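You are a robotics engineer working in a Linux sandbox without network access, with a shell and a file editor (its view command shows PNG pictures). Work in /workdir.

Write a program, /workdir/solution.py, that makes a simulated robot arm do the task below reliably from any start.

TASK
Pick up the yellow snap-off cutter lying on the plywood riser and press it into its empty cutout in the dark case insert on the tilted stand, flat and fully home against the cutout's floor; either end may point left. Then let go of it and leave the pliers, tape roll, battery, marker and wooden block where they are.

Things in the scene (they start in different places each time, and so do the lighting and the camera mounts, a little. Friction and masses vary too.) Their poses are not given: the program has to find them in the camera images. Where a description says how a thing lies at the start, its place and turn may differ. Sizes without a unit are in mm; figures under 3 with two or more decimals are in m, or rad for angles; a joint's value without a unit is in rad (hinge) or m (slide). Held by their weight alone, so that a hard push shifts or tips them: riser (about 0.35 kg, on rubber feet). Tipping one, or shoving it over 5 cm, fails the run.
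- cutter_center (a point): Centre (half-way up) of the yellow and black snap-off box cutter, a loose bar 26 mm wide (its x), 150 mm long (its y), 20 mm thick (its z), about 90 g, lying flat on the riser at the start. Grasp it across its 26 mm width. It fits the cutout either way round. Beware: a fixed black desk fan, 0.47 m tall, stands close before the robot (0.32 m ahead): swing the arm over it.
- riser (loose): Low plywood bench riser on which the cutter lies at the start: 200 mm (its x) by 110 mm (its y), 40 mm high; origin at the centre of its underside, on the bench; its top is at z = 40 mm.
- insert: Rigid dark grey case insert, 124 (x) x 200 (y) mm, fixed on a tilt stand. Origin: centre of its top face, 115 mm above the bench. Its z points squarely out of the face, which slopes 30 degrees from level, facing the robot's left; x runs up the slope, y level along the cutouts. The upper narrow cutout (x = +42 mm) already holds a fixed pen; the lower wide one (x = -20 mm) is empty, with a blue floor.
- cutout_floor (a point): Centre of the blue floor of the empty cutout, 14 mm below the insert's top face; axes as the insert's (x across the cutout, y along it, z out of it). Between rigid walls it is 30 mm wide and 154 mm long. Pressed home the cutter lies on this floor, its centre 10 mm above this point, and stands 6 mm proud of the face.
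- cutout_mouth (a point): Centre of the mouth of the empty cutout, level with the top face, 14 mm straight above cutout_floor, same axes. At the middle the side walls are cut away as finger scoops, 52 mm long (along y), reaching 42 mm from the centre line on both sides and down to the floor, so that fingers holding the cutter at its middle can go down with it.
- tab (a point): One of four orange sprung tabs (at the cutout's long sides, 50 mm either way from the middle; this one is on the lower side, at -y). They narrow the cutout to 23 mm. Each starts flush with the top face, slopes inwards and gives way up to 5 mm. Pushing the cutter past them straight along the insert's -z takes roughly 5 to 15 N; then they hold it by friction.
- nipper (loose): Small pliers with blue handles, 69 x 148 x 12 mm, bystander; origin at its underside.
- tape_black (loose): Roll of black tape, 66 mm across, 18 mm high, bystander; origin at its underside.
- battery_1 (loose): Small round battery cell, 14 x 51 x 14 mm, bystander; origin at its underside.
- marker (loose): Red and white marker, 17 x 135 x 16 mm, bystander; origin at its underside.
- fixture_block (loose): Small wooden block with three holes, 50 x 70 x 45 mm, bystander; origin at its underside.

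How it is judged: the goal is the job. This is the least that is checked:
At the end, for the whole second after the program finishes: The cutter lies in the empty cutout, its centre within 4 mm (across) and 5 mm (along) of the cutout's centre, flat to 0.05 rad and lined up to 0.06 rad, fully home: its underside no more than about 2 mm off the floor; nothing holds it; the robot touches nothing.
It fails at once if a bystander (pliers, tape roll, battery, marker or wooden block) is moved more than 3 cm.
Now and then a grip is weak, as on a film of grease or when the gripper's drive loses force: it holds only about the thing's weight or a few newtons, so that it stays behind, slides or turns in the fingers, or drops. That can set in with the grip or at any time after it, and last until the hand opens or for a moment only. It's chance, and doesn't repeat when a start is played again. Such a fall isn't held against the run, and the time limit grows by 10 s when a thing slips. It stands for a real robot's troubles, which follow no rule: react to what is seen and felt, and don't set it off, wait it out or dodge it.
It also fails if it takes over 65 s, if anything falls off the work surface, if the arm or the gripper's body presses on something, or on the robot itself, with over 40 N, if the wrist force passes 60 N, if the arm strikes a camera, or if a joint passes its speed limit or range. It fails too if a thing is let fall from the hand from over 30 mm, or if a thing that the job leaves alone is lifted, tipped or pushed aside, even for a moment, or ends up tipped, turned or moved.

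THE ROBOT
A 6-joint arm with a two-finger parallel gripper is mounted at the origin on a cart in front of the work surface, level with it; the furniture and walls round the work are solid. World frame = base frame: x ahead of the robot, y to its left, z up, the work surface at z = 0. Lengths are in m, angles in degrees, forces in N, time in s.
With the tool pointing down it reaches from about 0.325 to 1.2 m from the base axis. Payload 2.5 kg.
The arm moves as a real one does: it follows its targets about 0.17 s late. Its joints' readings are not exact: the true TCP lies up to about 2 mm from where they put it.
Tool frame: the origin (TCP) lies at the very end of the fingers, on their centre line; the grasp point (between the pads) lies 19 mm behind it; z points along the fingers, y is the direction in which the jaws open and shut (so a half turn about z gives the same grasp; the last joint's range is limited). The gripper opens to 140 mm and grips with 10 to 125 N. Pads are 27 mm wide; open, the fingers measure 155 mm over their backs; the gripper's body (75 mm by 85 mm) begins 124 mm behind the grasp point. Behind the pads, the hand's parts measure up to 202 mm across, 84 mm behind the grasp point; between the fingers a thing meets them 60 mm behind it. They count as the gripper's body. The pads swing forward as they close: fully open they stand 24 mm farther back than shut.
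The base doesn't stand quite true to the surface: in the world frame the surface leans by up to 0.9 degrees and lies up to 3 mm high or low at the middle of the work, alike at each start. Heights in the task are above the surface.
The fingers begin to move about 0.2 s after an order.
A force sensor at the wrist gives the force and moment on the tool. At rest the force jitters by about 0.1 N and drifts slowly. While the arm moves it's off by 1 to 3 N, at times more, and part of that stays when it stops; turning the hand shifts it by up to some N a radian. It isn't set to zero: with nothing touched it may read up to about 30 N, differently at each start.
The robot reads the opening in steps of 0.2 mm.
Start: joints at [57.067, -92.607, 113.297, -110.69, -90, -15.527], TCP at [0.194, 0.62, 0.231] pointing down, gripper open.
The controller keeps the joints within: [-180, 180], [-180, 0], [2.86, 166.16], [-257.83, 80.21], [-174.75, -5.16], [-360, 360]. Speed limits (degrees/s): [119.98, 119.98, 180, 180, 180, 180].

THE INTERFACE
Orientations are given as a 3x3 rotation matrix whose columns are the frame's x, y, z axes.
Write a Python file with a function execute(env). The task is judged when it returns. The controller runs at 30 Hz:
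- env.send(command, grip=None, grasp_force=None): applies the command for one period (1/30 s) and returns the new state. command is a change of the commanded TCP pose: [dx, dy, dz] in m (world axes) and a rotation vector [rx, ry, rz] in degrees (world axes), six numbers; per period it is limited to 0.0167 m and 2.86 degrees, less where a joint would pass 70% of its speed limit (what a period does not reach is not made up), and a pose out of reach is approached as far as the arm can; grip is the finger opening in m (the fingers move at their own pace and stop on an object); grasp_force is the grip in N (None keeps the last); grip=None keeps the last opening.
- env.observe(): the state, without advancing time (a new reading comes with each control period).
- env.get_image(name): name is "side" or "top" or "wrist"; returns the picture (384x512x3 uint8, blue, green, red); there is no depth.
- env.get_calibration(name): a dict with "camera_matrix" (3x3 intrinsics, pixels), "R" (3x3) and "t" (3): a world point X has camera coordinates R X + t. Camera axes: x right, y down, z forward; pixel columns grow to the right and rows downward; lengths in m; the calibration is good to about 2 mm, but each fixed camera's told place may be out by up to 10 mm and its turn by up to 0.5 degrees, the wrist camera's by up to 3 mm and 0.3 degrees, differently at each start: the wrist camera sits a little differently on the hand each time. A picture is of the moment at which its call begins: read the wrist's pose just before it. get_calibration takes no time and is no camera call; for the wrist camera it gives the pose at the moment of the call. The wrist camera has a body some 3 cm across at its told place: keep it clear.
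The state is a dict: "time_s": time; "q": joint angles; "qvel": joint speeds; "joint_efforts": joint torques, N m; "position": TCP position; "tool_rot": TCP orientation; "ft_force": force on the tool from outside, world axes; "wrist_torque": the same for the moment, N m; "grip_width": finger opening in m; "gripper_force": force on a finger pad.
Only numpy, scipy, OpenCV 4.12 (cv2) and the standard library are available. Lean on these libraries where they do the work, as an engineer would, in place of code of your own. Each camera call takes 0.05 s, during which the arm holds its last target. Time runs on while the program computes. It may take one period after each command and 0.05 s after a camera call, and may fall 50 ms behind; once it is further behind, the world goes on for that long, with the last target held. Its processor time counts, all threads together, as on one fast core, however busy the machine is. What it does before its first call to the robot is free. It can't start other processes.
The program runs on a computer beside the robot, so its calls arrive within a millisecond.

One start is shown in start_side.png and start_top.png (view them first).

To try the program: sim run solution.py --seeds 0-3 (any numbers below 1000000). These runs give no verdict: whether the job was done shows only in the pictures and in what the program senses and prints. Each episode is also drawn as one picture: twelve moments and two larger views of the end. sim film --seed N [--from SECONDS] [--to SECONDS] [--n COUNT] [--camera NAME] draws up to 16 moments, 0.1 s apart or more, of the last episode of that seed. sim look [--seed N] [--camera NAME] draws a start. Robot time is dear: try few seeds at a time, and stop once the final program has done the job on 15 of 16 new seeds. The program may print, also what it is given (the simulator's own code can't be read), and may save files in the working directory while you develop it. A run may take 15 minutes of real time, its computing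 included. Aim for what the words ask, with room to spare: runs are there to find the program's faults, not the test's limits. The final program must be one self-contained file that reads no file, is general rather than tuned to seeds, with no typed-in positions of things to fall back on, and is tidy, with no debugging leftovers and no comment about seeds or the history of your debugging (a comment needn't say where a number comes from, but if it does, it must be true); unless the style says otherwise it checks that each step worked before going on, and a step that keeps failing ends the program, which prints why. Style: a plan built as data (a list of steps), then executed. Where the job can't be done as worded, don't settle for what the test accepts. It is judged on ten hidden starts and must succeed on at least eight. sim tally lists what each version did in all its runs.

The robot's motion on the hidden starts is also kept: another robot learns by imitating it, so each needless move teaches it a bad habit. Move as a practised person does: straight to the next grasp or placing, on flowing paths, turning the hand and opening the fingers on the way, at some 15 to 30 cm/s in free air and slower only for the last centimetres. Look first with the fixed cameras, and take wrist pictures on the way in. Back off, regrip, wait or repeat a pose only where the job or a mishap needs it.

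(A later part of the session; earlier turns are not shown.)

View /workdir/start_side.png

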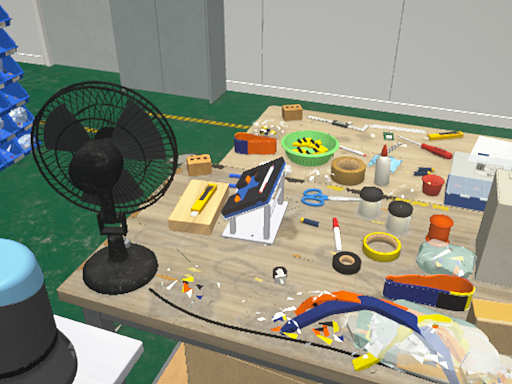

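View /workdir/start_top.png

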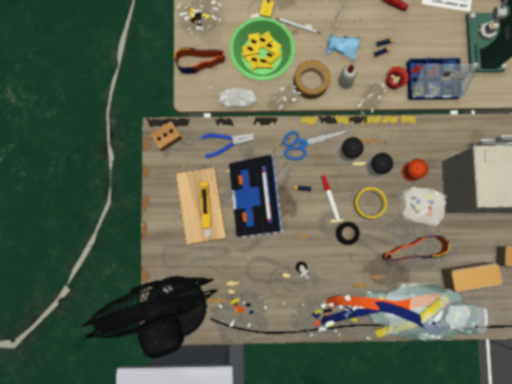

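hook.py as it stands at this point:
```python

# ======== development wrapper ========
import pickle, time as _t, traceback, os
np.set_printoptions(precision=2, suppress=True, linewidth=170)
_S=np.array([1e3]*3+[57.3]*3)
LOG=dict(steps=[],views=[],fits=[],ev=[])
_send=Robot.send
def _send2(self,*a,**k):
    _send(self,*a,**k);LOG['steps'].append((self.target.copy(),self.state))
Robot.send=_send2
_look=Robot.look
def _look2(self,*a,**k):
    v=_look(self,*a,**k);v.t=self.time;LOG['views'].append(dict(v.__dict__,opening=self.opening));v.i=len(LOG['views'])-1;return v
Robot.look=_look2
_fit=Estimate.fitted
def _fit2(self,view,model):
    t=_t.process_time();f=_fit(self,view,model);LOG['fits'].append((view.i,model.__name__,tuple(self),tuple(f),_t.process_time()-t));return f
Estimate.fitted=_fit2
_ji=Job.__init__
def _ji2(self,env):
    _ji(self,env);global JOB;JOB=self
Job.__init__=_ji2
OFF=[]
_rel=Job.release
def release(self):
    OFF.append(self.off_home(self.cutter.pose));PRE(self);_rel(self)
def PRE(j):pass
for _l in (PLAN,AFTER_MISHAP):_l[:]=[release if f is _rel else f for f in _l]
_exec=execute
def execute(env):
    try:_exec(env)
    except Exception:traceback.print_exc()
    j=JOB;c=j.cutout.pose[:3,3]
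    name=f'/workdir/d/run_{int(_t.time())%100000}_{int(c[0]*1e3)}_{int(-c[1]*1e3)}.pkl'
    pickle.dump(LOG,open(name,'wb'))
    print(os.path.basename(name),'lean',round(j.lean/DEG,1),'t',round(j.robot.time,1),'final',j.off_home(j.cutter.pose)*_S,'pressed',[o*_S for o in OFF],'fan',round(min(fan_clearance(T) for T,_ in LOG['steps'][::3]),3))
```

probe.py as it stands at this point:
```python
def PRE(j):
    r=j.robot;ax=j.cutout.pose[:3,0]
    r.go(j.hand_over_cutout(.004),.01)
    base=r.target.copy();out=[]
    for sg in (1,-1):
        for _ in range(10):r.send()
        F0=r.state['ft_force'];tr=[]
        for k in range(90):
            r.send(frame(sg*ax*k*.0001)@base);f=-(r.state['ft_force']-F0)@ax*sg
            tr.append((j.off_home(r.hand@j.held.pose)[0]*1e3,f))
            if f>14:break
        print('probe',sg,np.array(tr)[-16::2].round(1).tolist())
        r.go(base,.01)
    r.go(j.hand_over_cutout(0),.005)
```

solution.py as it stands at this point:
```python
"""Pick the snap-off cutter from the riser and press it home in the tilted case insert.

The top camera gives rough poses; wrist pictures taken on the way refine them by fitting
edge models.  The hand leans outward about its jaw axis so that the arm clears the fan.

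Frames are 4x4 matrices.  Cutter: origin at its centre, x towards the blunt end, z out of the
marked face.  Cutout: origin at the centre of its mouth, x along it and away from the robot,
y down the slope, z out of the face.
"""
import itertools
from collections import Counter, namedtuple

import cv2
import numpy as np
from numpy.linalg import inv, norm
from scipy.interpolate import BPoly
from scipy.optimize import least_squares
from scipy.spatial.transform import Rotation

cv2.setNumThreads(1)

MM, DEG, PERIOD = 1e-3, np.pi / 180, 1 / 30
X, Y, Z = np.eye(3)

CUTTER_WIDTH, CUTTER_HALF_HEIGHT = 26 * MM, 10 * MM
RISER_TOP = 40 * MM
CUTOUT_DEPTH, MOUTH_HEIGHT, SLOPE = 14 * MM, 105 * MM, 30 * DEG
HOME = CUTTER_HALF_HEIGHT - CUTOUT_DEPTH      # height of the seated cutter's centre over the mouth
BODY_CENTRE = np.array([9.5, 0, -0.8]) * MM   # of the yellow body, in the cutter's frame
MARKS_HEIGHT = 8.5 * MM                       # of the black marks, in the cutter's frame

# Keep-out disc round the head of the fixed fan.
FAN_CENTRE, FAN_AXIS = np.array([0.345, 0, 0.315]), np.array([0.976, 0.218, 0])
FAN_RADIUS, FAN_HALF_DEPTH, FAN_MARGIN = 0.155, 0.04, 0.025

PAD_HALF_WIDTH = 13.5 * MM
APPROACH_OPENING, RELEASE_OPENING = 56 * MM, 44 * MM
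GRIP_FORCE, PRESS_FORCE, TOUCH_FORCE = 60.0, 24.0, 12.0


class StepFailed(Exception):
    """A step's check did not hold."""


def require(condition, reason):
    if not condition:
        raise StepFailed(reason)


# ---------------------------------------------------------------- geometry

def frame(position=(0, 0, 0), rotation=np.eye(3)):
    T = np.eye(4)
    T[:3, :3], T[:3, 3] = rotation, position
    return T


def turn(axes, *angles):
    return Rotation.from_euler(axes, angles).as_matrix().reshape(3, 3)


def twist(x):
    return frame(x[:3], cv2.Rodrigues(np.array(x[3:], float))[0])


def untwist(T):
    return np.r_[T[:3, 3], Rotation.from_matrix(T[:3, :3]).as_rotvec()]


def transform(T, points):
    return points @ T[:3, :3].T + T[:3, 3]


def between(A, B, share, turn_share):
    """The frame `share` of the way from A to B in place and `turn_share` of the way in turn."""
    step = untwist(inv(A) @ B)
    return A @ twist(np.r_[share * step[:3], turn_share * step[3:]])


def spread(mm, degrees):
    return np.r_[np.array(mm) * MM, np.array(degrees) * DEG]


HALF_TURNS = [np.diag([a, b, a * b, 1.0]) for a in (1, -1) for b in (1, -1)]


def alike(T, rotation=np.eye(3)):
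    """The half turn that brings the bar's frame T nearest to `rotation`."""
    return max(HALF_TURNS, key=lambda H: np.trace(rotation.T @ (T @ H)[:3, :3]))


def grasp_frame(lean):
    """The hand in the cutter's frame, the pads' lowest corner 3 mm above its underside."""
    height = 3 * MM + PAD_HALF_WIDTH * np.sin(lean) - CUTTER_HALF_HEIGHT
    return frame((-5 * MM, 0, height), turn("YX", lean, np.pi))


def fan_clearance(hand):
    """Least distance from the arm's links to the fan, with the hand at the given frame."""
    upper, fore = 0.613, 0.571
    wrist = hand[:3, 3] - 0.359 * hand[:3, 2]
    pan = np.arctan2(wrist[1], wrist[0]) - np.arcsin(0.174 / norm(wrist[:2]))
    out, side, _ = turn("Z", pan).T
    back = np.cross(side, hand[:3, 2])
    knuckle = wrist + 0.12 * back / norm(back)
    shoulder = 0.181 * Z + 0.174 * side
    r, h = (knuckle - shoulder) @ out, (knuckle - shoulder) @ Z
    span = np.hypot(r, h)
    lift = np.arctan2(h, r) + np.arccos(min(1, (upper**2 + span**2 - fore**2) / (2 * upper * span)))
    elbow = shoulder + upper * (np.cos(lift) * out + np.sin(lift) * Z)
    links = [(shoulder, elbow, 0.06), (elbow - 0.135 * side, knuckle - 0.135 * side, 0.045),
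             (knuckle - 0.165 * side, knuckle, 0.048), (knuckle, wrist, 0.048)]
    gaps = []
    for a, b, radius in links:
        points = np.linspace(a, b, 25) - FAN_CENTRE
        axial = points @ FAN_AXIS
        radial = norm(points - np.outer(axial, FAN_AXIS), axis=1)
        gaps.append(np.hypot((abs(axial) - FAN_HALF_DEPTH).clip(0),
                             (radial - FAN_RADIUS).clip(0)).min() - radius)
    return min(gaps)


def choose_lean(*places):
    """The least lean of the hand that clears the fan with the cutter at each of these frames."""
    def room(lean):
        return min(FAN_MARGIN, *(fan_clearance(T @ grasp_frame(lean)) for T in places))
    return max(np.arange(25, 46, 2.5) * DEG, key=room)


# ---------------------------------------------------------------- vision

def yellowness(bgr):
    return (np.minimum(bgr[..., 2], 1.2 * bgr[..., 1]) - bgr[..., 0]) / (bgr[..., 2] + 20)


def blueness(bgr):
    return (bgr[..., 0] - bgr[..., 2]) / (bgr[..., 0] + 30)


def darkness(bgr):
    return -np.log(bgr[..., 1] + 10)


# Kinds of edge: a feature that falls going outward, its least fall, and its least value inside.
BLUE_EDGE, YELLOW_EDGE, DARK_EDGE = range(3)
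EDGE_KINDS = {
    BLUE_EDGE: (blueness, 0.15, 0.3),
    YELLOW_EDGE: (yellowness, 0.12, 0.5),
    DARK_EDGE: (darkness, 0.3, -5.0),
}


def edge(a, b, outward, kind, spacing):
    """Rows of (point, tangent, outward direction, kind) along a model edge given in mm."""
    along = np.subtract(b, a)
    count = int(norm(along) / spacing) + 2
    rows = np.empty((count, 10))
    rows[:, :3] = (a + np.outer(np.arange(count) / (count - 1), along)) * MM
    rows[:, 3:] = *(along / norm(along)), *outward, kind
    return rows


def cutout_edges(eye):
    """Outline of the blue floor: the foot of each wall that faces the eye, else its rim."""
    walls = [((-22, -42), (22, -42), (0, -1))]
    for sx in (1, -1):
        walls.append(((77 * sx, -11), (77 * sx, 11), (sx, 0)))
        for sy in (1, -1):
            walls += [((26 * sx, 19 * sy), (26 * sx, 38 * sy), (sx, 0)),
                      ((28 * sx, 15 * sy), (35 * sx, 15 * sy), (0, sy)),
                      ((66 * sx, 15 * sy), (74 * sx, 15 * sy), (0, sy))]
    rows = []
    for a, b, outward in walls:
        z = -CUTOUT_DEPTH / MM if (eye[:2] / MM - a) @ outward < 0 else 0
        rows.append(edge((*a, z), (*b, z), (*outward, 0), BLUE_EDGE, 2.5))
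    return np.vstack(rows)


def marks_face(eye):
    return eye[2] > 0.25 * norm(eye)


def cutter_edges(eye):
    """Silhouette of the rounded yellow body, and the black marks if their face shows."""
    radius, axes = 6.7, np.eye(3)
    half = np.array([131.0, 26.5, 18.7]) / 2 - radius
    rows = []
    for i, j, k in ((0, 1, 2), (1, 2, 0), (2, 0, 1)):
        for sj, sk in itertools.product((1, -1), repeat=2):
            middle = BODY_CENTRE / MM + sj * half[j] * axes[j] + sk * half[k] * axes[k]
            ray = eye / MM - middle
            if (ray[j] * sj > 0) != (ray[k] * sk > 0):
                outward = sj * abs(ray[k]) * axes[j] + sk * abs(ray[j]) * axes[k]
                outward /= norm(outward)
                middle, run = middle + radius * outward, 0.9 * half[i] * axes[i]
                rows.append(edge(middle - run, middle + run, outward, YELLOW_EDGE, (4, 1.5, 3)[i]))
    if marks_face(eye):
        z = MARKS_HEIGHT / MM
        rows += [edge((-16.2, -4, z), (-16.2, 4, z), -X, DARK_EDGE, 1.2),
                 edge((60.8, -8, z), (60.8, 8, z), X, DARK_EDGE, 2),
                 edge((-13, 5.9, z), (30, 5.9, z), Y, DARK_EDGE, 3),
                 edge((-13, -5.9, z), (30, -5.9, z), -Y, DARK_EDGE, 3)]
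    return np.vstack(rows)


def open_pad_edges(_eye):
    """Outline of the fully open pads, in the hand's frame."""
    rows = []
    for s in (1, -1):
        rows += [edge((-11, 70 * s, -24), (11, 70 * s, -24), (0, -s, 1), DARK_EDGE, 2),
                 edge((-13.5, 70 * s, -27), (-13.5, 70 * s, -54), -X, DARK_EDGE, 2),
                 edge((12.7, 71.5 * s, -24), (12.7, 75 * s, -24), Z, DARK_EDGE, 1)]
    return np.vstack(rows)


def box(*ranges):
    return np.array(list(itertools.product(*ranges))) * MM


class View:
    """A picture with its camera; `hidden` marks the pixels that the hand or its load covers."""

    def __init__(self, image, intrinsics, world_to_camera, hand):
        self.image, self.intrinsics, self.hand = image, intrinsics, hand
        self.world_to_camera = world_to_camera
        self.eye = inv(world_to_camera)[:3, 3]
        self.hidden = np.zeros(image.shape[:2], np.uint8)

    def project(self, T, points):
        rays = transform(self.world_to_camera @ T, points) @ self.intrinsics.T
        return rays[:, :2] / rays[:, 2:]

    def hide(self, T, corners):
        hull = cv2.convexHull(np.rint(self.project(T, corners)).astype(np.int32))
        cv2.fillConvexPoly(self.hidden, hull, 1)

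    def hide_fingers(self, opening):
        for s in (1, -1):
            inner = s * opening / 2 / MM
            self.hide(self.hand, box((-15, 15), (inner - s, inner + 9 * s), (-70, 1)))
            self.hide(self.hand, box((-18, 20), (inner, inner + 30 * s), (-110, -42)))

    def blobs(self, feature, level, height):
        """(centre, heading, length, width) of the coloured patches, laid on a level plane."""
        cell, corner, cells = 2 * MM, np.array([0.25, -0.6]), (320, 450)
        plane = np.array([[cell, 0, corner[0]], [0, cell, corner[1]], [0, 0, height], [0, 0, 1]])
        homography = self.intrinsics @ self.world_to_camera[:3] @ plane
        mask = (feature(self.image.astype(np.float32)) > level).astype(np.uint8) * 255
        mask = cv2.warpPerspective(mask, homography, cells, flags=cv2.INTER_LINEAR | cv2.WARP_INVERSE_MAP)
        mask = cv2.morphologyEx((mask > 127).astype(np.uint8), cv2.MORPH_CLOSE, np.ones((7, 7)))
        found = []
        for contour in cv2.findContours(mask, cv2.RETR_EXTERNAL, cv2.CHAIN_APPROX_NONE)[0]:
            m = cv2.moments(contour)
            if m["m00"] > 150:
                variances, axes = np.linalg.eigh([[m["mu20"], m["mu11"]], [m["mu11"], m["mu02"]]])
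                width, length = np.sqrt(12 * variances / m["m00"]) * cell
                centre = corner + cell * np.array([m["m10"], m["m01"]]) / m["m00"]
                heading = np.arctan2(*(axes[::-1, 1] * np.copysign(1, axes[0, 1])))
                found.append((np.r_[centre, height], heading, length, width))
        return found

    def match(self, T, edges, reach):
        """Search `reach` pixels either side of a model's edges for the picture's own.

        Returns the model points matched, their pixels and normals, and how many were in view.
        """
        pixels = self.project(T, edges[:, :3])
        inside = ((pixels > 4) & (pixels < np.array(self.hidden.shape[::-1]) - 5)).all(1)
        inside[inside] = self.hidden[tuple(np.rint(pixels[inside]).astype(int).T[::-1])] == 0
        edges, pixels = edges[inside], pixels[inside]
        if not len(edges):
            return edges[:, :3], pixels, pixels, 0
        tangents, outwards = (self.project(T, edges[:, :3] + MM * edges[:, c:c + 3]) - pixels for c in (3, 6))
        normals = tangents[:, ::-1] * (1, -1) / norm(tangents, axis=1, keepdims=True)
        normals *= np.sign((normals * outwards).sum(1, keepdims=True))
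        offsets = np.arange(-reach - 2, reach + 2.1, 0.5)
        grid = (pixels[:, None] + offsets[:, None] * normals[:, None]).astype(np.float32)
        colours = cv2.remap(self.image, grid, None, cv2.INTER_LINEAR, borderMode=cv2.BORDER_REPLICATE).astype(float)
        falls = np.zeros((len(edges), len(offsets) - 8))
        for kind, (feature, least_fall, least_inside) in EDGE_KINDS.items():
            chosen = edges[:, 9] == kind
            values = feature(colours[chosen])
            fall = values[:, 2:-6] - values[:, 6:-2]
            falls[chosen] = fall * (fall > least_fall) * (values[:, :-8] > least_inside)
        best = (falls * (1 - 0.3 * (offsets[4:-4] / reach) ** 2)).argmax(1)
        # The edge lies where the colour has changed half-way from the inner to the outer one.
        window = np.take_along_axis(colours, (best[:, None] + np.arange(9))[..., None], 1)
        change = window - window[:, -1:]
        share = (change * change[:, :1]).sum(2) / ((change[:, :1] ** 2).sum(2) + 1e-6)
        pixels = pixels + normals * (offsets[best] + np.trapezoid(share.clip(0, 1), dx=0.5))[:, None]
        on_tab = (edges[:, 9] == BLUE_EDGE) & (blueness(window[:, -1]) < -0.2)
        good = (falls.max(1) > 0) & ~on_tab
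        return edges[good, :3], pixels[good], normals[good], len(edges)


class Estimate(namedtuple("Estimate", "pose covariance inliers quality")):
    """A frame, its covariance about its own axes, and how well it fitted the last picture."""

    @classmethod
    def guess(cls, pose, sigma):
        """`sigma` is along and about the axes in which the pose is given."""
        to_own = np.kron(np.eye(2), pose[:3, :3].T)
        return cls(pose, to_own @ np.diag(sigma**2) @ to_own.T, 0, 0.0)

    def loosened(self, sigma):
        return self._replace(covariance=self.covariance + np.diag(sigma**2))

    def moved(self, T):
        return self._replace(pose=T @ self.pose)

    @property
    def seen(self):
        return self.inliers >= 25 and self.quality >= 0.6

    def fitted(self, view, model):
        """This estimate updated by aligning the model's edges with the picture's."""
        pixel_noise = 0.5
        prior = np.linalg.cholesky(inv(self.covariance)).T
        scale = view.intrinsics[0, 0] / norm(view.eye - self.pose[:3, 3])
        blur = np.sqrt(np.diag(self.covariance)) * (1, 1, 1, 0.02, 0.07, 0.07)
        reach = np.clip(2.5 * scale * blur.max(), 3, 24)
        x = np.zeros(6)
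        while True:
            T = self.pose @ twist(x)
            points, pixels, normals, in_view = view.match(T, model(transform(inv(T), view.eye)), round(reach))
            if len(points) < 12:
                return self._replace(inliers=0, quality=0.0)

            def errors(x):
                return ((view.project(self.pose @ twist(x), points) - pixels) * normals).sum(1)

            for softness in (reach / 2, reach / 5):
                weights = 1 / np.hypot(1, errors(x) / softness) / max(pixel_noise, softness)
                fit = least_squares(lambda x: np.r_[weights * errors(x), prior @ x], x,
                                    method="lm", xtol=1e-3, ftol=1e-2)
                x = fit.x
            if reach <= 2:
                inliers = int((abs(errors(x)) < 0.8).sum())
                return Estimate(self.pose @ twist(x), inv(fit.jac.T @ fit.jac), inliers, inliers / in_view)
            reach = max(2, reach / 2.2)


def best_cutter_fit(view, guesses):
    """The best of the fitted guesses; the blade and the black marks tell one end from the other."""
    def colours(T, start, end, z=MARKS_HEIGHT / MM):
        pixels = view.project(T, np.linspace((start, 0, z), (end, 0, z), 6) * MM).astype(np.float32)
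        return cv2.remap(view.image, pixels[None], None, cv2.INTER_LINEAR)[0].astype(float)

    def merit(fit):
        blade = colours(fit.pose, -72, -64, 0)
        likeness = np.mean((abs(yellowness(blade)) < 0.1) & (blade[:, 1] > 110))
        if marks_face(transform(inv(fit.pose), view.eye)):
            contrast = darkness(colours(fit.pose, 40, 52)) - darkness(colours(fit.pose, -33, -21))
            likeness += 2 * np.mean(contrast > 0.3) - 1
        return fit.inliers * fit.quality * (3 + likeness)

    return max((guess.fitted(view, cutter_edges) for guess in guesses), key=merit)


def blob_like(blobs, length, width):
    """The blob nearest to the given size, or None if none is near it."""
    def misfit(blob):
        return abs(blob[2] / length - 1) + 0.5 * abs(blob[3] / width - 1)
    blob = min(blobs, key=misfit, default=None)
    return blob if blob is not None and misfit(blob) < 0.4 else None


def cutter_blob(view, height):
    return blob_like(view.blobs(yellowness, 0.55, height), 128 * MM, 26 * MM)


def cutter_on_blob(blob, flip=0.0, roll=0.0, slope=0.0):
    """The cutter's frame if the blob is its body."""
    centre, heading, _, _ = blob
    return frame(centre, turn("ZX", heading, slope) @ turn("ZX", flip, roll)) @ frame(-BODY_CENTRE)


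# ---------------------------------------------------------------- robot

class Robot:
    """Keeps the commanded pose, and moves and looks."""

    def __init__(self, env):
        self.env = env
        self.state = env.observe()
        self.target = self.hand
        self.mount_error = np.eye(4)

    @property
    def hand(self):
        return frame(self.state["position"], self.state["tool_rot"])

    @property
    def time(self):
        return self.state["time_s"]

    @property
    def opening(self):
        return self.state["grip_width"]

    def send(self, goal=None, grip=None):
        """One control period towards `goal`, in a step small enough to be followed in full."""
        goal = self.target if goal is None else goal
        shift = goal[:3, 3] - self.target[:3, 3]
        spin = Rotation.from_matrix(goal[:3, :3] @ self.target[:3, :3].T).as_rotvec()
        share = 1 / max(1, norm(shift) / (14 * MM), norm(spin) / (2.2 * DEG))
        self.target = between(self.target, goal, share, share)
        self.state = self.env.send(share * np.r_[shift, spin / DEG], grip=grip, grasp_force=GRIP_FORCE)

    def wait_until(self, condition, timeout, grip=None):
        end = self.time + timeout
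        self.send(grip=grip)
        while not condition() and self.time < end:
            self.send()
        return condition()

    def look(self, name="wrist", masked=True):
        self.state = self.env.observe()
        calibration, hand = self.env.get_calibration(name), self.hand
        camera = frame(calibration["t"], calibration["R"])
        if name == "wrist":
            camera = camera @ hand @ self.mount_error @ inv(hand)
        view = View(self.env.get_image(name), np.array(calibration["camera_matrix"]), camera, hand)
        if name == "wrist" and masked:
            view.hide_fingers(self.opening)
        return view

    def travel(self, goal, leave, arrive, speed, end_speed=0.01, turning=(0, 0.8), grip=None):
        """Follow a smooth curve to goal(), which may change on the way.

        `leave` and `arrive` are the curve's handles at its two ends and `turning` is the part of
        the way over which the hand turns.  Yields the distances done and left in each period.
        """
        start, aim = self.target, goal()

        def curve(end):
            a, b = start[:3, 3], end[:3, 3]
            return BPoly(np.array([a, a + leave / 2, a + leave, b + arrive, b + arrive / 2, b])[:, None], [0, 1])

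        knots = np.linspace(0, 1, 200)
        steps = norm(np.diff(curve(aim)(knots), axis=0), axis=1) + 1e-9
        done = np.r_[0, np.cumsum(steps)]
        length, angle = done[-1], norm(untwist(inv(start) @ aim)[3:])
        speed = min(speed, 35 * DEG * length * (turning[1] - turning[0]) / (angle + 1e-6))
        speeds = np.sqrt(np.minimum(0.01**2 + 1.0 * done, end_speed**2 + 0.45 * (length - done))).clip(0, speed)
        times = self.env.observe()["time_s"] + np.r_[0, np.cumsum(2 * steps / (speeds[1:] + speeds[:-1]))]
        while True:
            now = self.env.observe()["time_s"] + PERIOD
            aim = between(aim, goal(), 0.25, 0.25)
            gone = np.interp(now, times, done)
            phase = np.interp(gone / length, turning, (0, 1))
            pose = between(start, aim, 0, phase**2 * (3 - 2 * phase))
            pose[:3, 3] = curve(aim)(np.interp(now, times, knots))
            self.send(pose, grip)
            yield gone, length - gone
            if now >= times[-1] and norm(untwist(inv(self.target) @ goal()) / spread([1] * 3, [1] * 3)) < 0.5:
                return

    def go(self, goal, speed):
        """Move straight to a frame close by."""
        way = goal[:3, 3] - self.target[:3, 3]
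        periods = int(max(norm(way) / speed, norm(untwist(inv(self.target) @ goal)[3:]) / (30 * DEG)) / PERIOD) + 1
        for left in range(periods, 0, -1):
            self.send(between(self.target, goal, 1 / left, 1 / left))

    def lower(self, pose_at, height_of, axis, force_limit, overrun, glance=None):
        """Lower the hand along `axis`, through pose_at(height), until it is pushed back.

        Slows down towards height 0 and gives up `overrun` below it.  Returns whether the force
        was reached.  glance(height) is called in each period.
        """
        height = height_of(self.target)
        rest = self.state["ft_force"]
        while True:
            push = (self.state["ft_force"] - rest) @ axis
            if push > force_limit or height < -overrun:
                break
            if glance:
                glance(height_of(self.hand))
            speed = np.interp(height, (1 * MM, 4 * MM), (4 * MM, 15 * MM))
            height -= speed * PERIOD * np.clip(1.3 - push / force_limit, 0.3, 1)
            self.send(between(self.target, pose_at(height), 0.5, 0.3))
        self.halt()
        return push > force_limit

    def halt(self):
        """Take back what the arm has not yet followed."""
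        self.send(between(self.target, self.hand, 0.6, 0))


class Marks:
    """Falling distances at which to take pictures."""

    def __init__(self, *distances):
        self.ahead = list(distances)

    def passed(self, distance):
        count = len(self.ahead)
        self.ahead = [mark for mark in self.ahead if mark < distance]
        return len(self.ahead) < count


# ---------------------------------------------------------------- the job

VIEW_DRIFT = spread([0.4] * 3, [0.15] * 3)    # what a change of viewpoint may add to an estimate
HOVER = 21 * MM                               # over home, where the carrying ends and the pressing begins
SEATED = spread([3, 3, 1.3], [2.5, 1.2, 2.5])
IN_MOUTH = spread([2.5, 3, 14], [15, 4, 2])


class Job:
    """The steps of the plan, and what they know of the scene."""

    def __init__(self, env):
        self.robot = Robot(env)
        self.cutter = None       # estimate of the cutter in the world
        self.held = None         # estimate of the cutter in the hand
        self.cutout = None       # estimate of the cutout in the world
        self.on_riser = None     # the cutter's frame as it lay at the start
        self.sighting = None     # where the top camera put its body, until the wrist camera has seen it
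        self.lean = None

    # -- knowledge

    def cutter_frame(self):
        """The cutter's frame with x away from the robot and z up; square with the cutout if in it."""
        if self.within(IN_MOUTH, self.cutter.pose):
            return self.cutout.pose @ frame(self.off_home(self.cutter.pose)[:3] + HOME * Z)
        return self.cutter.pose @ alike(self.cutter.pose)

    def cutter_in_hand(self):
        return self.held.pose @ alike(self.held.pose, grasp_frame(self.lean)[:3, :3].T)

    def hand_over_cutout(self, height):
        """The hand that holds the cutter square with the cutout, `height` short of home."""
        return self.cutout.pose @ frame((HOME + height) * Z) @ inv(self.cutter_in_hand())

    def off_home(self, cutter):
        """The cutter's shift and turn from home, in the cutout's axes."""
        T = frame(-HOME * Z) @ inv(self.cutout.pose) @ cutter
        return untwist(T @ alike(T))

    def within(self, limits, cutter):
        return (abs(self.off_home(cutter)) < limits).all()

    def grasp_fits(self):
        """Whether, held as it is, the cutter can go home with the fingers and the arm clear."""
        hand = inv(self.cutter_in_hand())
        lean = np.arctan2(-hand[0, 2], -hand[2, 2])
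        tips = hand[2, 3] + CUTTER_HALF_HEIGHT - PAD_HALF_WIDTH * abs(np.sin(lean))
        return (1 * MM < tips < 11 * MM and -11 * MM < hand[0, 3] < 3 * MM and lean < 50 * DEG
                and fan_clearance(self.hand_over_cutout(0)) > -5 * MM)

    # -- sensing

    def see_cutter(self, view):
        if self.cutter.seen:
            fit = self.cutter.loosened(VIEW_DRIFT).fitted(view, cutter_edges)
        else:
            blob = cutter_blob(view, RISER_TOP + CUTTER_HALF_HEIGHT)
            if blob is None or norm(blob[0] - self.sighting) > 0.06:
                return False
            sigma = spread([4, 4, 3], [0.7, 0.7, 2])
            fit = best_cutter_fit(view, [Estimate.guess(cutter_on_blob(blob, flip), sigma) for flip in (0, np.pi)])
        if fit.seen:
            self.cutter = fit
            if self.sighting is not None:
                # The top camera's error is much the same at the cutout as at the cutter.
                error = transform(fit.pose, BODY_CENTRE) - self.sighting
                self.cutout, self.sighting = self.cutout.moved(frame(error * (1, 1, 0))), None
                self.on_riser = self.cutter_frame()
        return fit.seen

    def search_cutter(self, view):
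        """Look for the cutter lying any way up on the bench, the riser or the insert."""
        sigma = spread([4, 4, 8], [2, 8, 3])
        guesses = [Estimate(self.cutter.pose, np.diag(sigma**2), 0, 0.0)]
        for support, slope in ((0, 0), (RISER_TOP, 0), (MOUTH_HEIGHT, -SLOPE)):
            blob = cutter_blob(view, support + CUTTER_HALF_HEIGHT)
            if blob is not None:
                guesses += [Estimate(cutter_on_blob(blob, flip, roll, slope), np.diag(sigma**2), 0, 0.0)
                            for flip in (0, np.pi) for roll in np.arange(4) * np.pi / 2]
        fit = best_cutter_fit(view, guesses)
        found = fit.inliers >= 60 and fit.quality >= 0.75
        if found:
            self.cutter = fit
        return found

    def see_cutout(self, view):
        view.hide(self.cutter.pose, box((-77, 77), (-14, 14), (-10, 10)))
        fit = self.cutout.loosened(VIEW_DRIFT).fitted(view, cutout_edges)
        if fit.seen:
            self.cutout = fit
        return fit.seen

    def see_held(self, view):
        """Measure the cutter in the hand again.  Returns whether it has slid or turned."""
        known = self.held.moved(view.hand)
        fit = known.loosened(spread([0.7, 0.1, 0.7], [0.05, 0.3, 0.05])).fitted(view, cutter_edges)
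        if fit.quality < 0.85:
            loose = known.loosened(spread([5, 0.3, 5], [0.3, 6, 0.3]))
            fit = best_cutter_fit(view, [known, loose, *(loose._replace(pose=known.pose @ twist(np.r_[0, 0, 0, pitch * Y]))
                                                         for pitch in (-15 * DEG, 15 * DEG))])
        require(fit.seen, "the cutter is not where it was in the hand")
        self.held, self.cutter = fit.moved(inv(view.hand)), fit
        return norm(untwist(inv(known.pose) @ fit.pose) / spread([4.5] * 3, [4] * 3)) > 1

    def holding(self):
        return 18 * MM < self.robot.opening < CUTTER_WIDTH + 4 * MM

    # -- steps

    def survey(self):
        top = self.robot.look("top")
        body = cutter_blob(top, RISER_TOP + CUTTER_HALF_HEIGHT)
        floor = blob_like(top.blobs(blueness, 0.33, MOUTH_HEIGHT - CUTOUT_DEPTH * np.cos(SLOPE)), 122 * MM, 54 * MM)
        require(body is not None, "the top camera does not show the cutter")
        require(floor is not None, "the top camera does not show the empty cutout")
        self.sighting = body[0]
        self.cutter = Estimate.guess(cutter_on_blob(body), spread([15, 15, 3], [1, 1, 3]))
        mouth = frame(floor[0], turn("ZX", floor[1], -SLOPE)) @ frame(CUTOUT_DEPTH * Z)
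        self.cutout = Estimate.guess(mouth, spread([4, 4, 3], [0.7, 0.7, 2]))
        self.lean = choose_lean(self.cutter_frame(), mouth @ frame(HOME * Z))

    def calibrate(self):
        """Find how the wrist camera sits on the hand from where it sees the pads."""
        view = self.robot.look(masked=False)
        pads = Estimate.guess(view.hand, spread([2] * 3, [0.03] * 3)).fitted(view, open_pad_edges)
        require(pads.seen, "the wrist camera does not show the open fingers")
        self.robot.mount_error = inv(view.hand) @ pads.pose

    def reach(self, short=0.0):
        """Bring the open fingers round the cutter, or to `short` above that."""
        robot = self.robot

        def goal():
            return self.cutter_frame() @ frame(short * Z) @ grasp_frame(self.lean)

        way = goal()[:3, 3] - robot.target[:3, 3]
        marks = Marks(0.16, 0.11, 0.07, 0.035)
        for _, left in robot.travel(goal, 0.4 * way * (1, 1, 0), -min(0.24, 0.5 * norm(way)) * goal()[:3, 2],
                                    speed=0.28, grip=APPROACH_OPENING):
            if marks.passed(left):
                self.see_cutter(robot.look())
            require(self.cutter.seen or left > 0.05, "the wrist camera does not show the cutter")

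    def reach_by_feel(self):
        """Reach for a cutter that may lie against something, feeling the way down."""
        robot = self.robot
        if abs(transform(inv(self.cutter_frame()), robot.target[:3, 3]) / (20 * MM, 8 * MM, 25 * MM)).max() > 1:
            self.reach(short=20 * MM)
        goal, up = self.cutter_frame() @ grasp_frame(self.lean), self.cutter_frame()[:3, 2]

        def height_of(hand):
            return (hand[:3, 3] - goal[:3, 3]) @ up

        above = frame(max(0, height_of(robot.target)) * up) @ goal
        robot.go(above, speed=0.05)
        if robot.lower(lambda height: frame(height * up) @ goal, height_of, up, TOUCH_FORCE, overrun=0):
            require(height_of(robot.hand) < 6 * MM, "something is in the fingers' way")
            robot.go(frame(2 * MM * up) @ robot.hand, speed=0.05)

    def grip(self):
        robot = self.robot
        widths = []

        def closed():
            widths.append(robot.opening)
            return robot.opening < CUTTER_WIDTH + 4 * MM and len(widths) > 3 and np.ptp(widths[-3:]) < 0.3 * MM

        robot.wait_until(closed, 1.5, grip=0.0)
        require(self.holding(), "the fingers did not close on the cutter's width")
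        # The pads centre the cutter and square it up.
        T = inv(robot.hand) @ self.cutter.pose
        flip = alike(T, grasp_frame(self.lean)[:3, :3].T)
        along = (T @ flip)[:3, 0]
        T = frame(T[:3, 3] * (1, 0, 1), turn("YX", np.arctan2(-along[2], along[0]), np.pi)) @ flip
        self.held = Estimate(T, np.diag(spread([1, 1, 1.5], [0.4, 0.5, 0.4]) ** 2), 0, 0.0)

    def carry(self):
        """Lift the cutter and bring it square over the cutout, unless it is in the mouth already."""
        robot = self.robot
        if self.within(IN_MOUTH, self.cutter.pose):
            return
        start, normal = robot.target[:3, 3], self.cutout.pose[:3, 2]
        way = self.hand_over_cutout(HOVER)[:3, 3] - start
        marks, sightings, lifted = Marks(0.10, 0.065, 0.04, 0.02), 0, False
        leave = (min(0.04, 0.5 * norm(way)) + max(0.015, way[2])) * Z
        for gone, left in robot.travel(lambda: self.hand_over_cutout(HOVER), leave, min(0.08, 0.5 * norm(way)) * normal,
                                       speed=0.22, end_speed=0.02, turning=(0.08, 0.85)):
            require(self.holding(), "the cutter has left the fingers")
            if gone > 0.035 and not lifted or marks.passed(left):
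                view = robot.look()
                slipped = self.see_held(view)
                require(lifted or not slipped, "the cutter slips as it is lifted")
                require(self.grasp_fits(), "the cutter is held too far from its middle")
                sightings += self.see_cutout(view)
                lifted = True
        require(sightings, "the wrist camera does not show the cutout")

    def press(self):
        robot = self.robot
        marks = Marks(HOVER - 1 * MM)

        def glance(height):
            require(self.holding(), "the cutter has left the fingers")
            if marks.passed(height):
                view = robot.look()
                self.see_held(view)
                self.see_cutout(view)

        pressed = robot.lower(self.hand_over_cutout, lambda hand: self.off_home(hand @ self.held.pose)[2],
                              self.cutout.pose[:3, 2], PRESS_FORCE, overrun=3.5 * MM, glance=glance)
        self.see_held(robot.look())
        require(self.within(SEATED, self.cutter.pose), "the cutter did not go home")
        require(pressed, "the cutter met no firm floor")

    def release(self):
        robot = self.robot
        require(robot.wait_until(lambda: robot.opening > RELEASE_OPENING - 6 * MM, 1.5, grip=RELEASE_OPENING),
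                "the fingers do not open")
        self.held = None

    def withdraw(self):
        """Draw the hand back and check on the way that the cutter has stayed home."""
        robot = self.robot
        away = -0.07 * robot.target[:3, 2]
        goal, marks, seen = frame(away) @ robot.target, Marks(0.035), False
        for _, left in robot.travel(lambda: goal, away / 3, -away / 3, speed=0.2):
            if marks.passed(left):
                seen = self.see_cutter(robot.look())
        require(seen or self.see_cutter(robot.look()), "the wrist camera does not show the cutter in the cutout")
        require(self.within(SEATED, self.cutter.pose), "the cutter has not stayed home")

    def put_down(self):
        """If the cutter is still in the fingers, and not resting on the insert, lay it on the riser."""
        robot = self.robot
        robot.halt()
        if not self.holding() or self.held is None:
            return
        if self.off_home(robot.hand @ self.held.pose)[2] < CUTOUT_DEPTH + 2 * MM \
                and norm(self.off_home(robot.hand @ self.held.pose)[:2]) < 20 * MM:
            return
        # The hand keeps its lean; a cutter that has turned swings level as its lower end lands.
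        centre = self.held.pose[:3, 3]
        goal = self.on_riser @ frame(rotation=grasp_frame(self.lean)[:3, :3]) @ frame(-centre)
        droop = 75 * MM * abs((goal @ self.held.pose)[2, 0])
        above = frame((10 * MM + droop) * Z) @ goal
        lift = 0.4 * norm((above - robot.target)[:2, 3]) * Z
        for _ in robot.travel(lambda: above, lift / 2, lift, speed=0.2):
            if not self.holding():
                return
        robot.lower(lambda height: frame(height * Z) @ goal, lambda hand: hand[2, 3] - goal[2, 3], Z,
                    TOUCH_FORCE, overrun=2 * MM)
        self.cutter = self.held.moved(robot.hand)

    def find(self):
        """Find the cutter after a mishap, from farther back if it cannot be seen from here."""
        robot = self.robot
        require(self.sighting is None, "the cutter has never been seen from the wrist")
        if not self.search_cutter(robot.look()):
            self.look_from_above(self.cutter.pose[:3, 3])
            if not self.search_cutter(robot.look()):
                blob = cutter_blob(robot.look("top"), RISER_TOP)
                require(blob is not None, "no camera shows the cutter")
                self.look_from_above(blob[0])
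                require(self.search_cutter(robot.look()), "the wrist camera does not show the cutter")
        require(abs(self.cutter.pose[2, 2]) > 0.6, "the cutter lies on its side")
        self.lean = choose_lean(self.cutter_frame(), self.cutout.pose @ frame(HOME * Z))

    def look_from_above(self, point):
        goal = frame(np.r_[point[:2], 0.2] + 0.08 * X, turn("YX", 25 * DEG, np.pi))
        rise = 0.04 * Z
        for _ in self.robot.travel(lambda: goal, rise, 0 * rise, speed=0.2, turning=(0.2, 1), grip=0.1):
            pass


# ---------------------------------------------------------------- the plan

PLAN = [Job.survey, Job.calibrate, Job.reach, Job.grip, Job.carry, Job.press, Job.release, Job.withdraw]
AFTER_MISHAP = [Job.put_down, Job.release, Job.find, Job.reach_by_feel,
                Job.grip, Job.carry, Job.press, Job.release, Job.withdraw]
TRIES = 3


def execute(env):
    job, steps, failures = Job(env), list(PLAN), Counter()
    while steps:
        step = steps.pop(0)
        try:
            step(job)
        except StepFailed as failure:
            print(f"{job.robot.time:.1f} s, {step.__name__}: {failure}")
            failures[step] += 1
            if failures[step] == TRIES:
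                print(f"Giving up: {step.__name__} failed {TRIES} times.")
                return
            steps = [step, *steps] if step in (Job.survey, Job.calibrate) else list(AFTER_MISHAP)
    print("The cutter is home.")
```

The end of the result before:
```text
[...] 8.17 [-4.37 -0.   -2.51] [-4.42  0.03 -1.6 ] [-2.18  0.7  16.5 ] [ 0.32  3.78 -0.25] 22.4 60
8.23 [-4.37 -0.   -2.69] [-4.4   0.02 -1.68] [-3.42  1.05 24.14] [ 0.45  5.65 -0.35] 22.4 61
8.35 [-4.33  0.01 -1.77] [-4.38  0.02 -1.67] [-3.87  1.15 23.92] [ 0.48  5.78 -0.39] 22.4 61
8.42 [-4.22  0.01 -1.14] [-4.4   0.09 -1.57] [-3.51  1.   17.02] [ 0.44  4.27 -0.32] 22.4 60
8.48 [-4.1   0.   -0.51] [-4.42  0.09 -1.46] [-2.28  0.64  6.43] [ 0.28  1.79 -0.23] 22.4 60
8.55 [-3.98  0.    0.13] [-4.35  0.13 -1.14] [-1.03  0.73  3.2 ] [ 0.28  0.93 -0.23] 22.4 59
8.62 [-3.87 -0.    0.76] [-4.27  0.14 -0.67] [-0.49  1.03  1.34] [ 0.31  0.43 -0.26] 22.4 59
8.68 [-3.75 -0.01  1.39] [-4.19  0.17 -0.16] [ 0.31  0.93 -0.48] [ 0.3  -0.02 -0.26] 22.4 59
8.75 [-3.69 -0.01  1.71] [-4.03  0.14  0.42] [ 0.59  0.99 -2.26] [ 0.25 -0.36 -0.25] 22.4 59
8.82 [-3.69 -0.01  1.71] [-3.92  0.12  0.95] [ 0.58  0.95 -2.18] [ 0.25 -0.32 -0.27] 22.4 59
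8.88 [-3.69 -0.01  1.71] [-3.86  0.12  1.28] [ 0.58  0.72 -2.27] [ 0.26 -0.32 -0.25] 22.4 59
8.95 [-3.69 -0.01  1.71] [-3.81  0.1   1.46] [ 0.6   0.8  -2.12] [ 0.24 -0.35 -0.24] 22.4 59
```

```bash
cd /workdir; python3 - <<'E'
h=open('hook.py').read()
h=h.replace("except Exception:traceback.print_exc()","except BaseException as e:print('EXC',traceback.format_exc()[-500:])")
h=h.replace("OFF.append(self.off_home(self.cutter.pose));PRE(self);_rel(self)","""OFF.append(self.off_home(self.cutter.pose));LOG['ev'].append(('release',self.robot.time))
    if self.within(SEATED,self.cutter.pose):PRE(self)
    _rel(self)""")
open('hook.py','w').write(h)
p=open('probe.py').read()
p=p.replace("print('probe',sg,np.array(tr)[-16::2].round(1).tolist())","tr=np.array(tr);out.append(np.polyfit(tr[tr[:,1]>5,1],tr[tr[:,1]>5,0],1)@[2.5,1])")
p=p.replace("    r.go(j.hand_over_cutout(0),.005)","    print('walls',np.array(out),'centre',round(np.mean(out),2));LOG['ev'].append(('walls',out,j.held.pose,j.cutout.pose));r.go(j.hand_over_cutout(0),.005)")
open('probe.py','w').write(p)
s=open('solution.py').read()
s=s.replace("[9.5, 0, -0.8]","[10.6, 0, -0.8]").replace("-16.2","-15.1").replace("60.8","61.9")
open('solution.py','w').write(s)
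E
cat solution.py hook.py probe.py > dev.py && sim run dev.py --seeds 2,4,5
```

```text
seed 2: ran (17.03 s)
  peaks (forces smoothed over 0.04 s; joint_speed as a share of its limit): {'wrist_N': 25.99, 'joint_speed': 0.27}
  printed:
    walls [ 0.45 -3.74] centre -1.64
    The cutter is home.
    run_15105_508_193.pkl lean 25.0 t 15.7 final [-0.77  0.68 -0.52  0.11  0.33 -0.15] pressed [array([ 0.02,  0.02, -0.79,  0.03,  0.06, -0.01])] fan 0.027
seed 4: ran (17.84 s, 0.33 s of it while the program computed)
  peaks (forces smoothed over 0.04 s; joint_speed as a share of its limit): {'wrist_N': 16.98, 'joint_speed': 0.27}
  printed:
    5.1 s, carry: the cutter slips as it is lifted
    10.2 s, carry: the wrist camera does not show the cutout
    16.5 s, carry: the wrist camera does not show the cutout
    Giving up: carry failed 3 times.
    run_15106_566_210.pkl lean 25.0 t 16.5 final [-6.39  8.66 59.24  0.24  0.15 -0.09] pressed [array([-96.36, 175.35,  44.66,  30.56,   2.65,  -7.91]), array([-96.33, 175.54,  44.31,  30.47,   2.45,  -7.98])] fan 0.023
seed 5: ran (20.22 s, 0.18 s of it while the program computed)
  peaks (forces smoothed over 0.04 s; joint_speed as a share of its limit): {'wrist_N': 26.96, 'joint_speed': 0.29}
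  printed:
    5.1 s, carry: the cutter slips as it is lifted
    walls [ 0.25 -3.89] centre -1.82
    The cutter is home.
    run_15110_587_249.pkl lean 25.0 t 18.9 final [-0.14  0.5  -0.27 -0.08  0.1  -0.08] pressed [array([-124.38,  169.94,   41.3 ,   30.57,    4.01,   -6.6 ]), array([-0.14, -0.02, -1.09,  0.02, -0.22, -0.01])] fan 0.019
seed 2 drawn, picture: /workdir/pics/film_19_2.png
seed 4 drawn, picture: /workdir/pics/film_19_4.png
seed 5 drawn, picture: /workdir/pics/film_19_5.png
3 run
```

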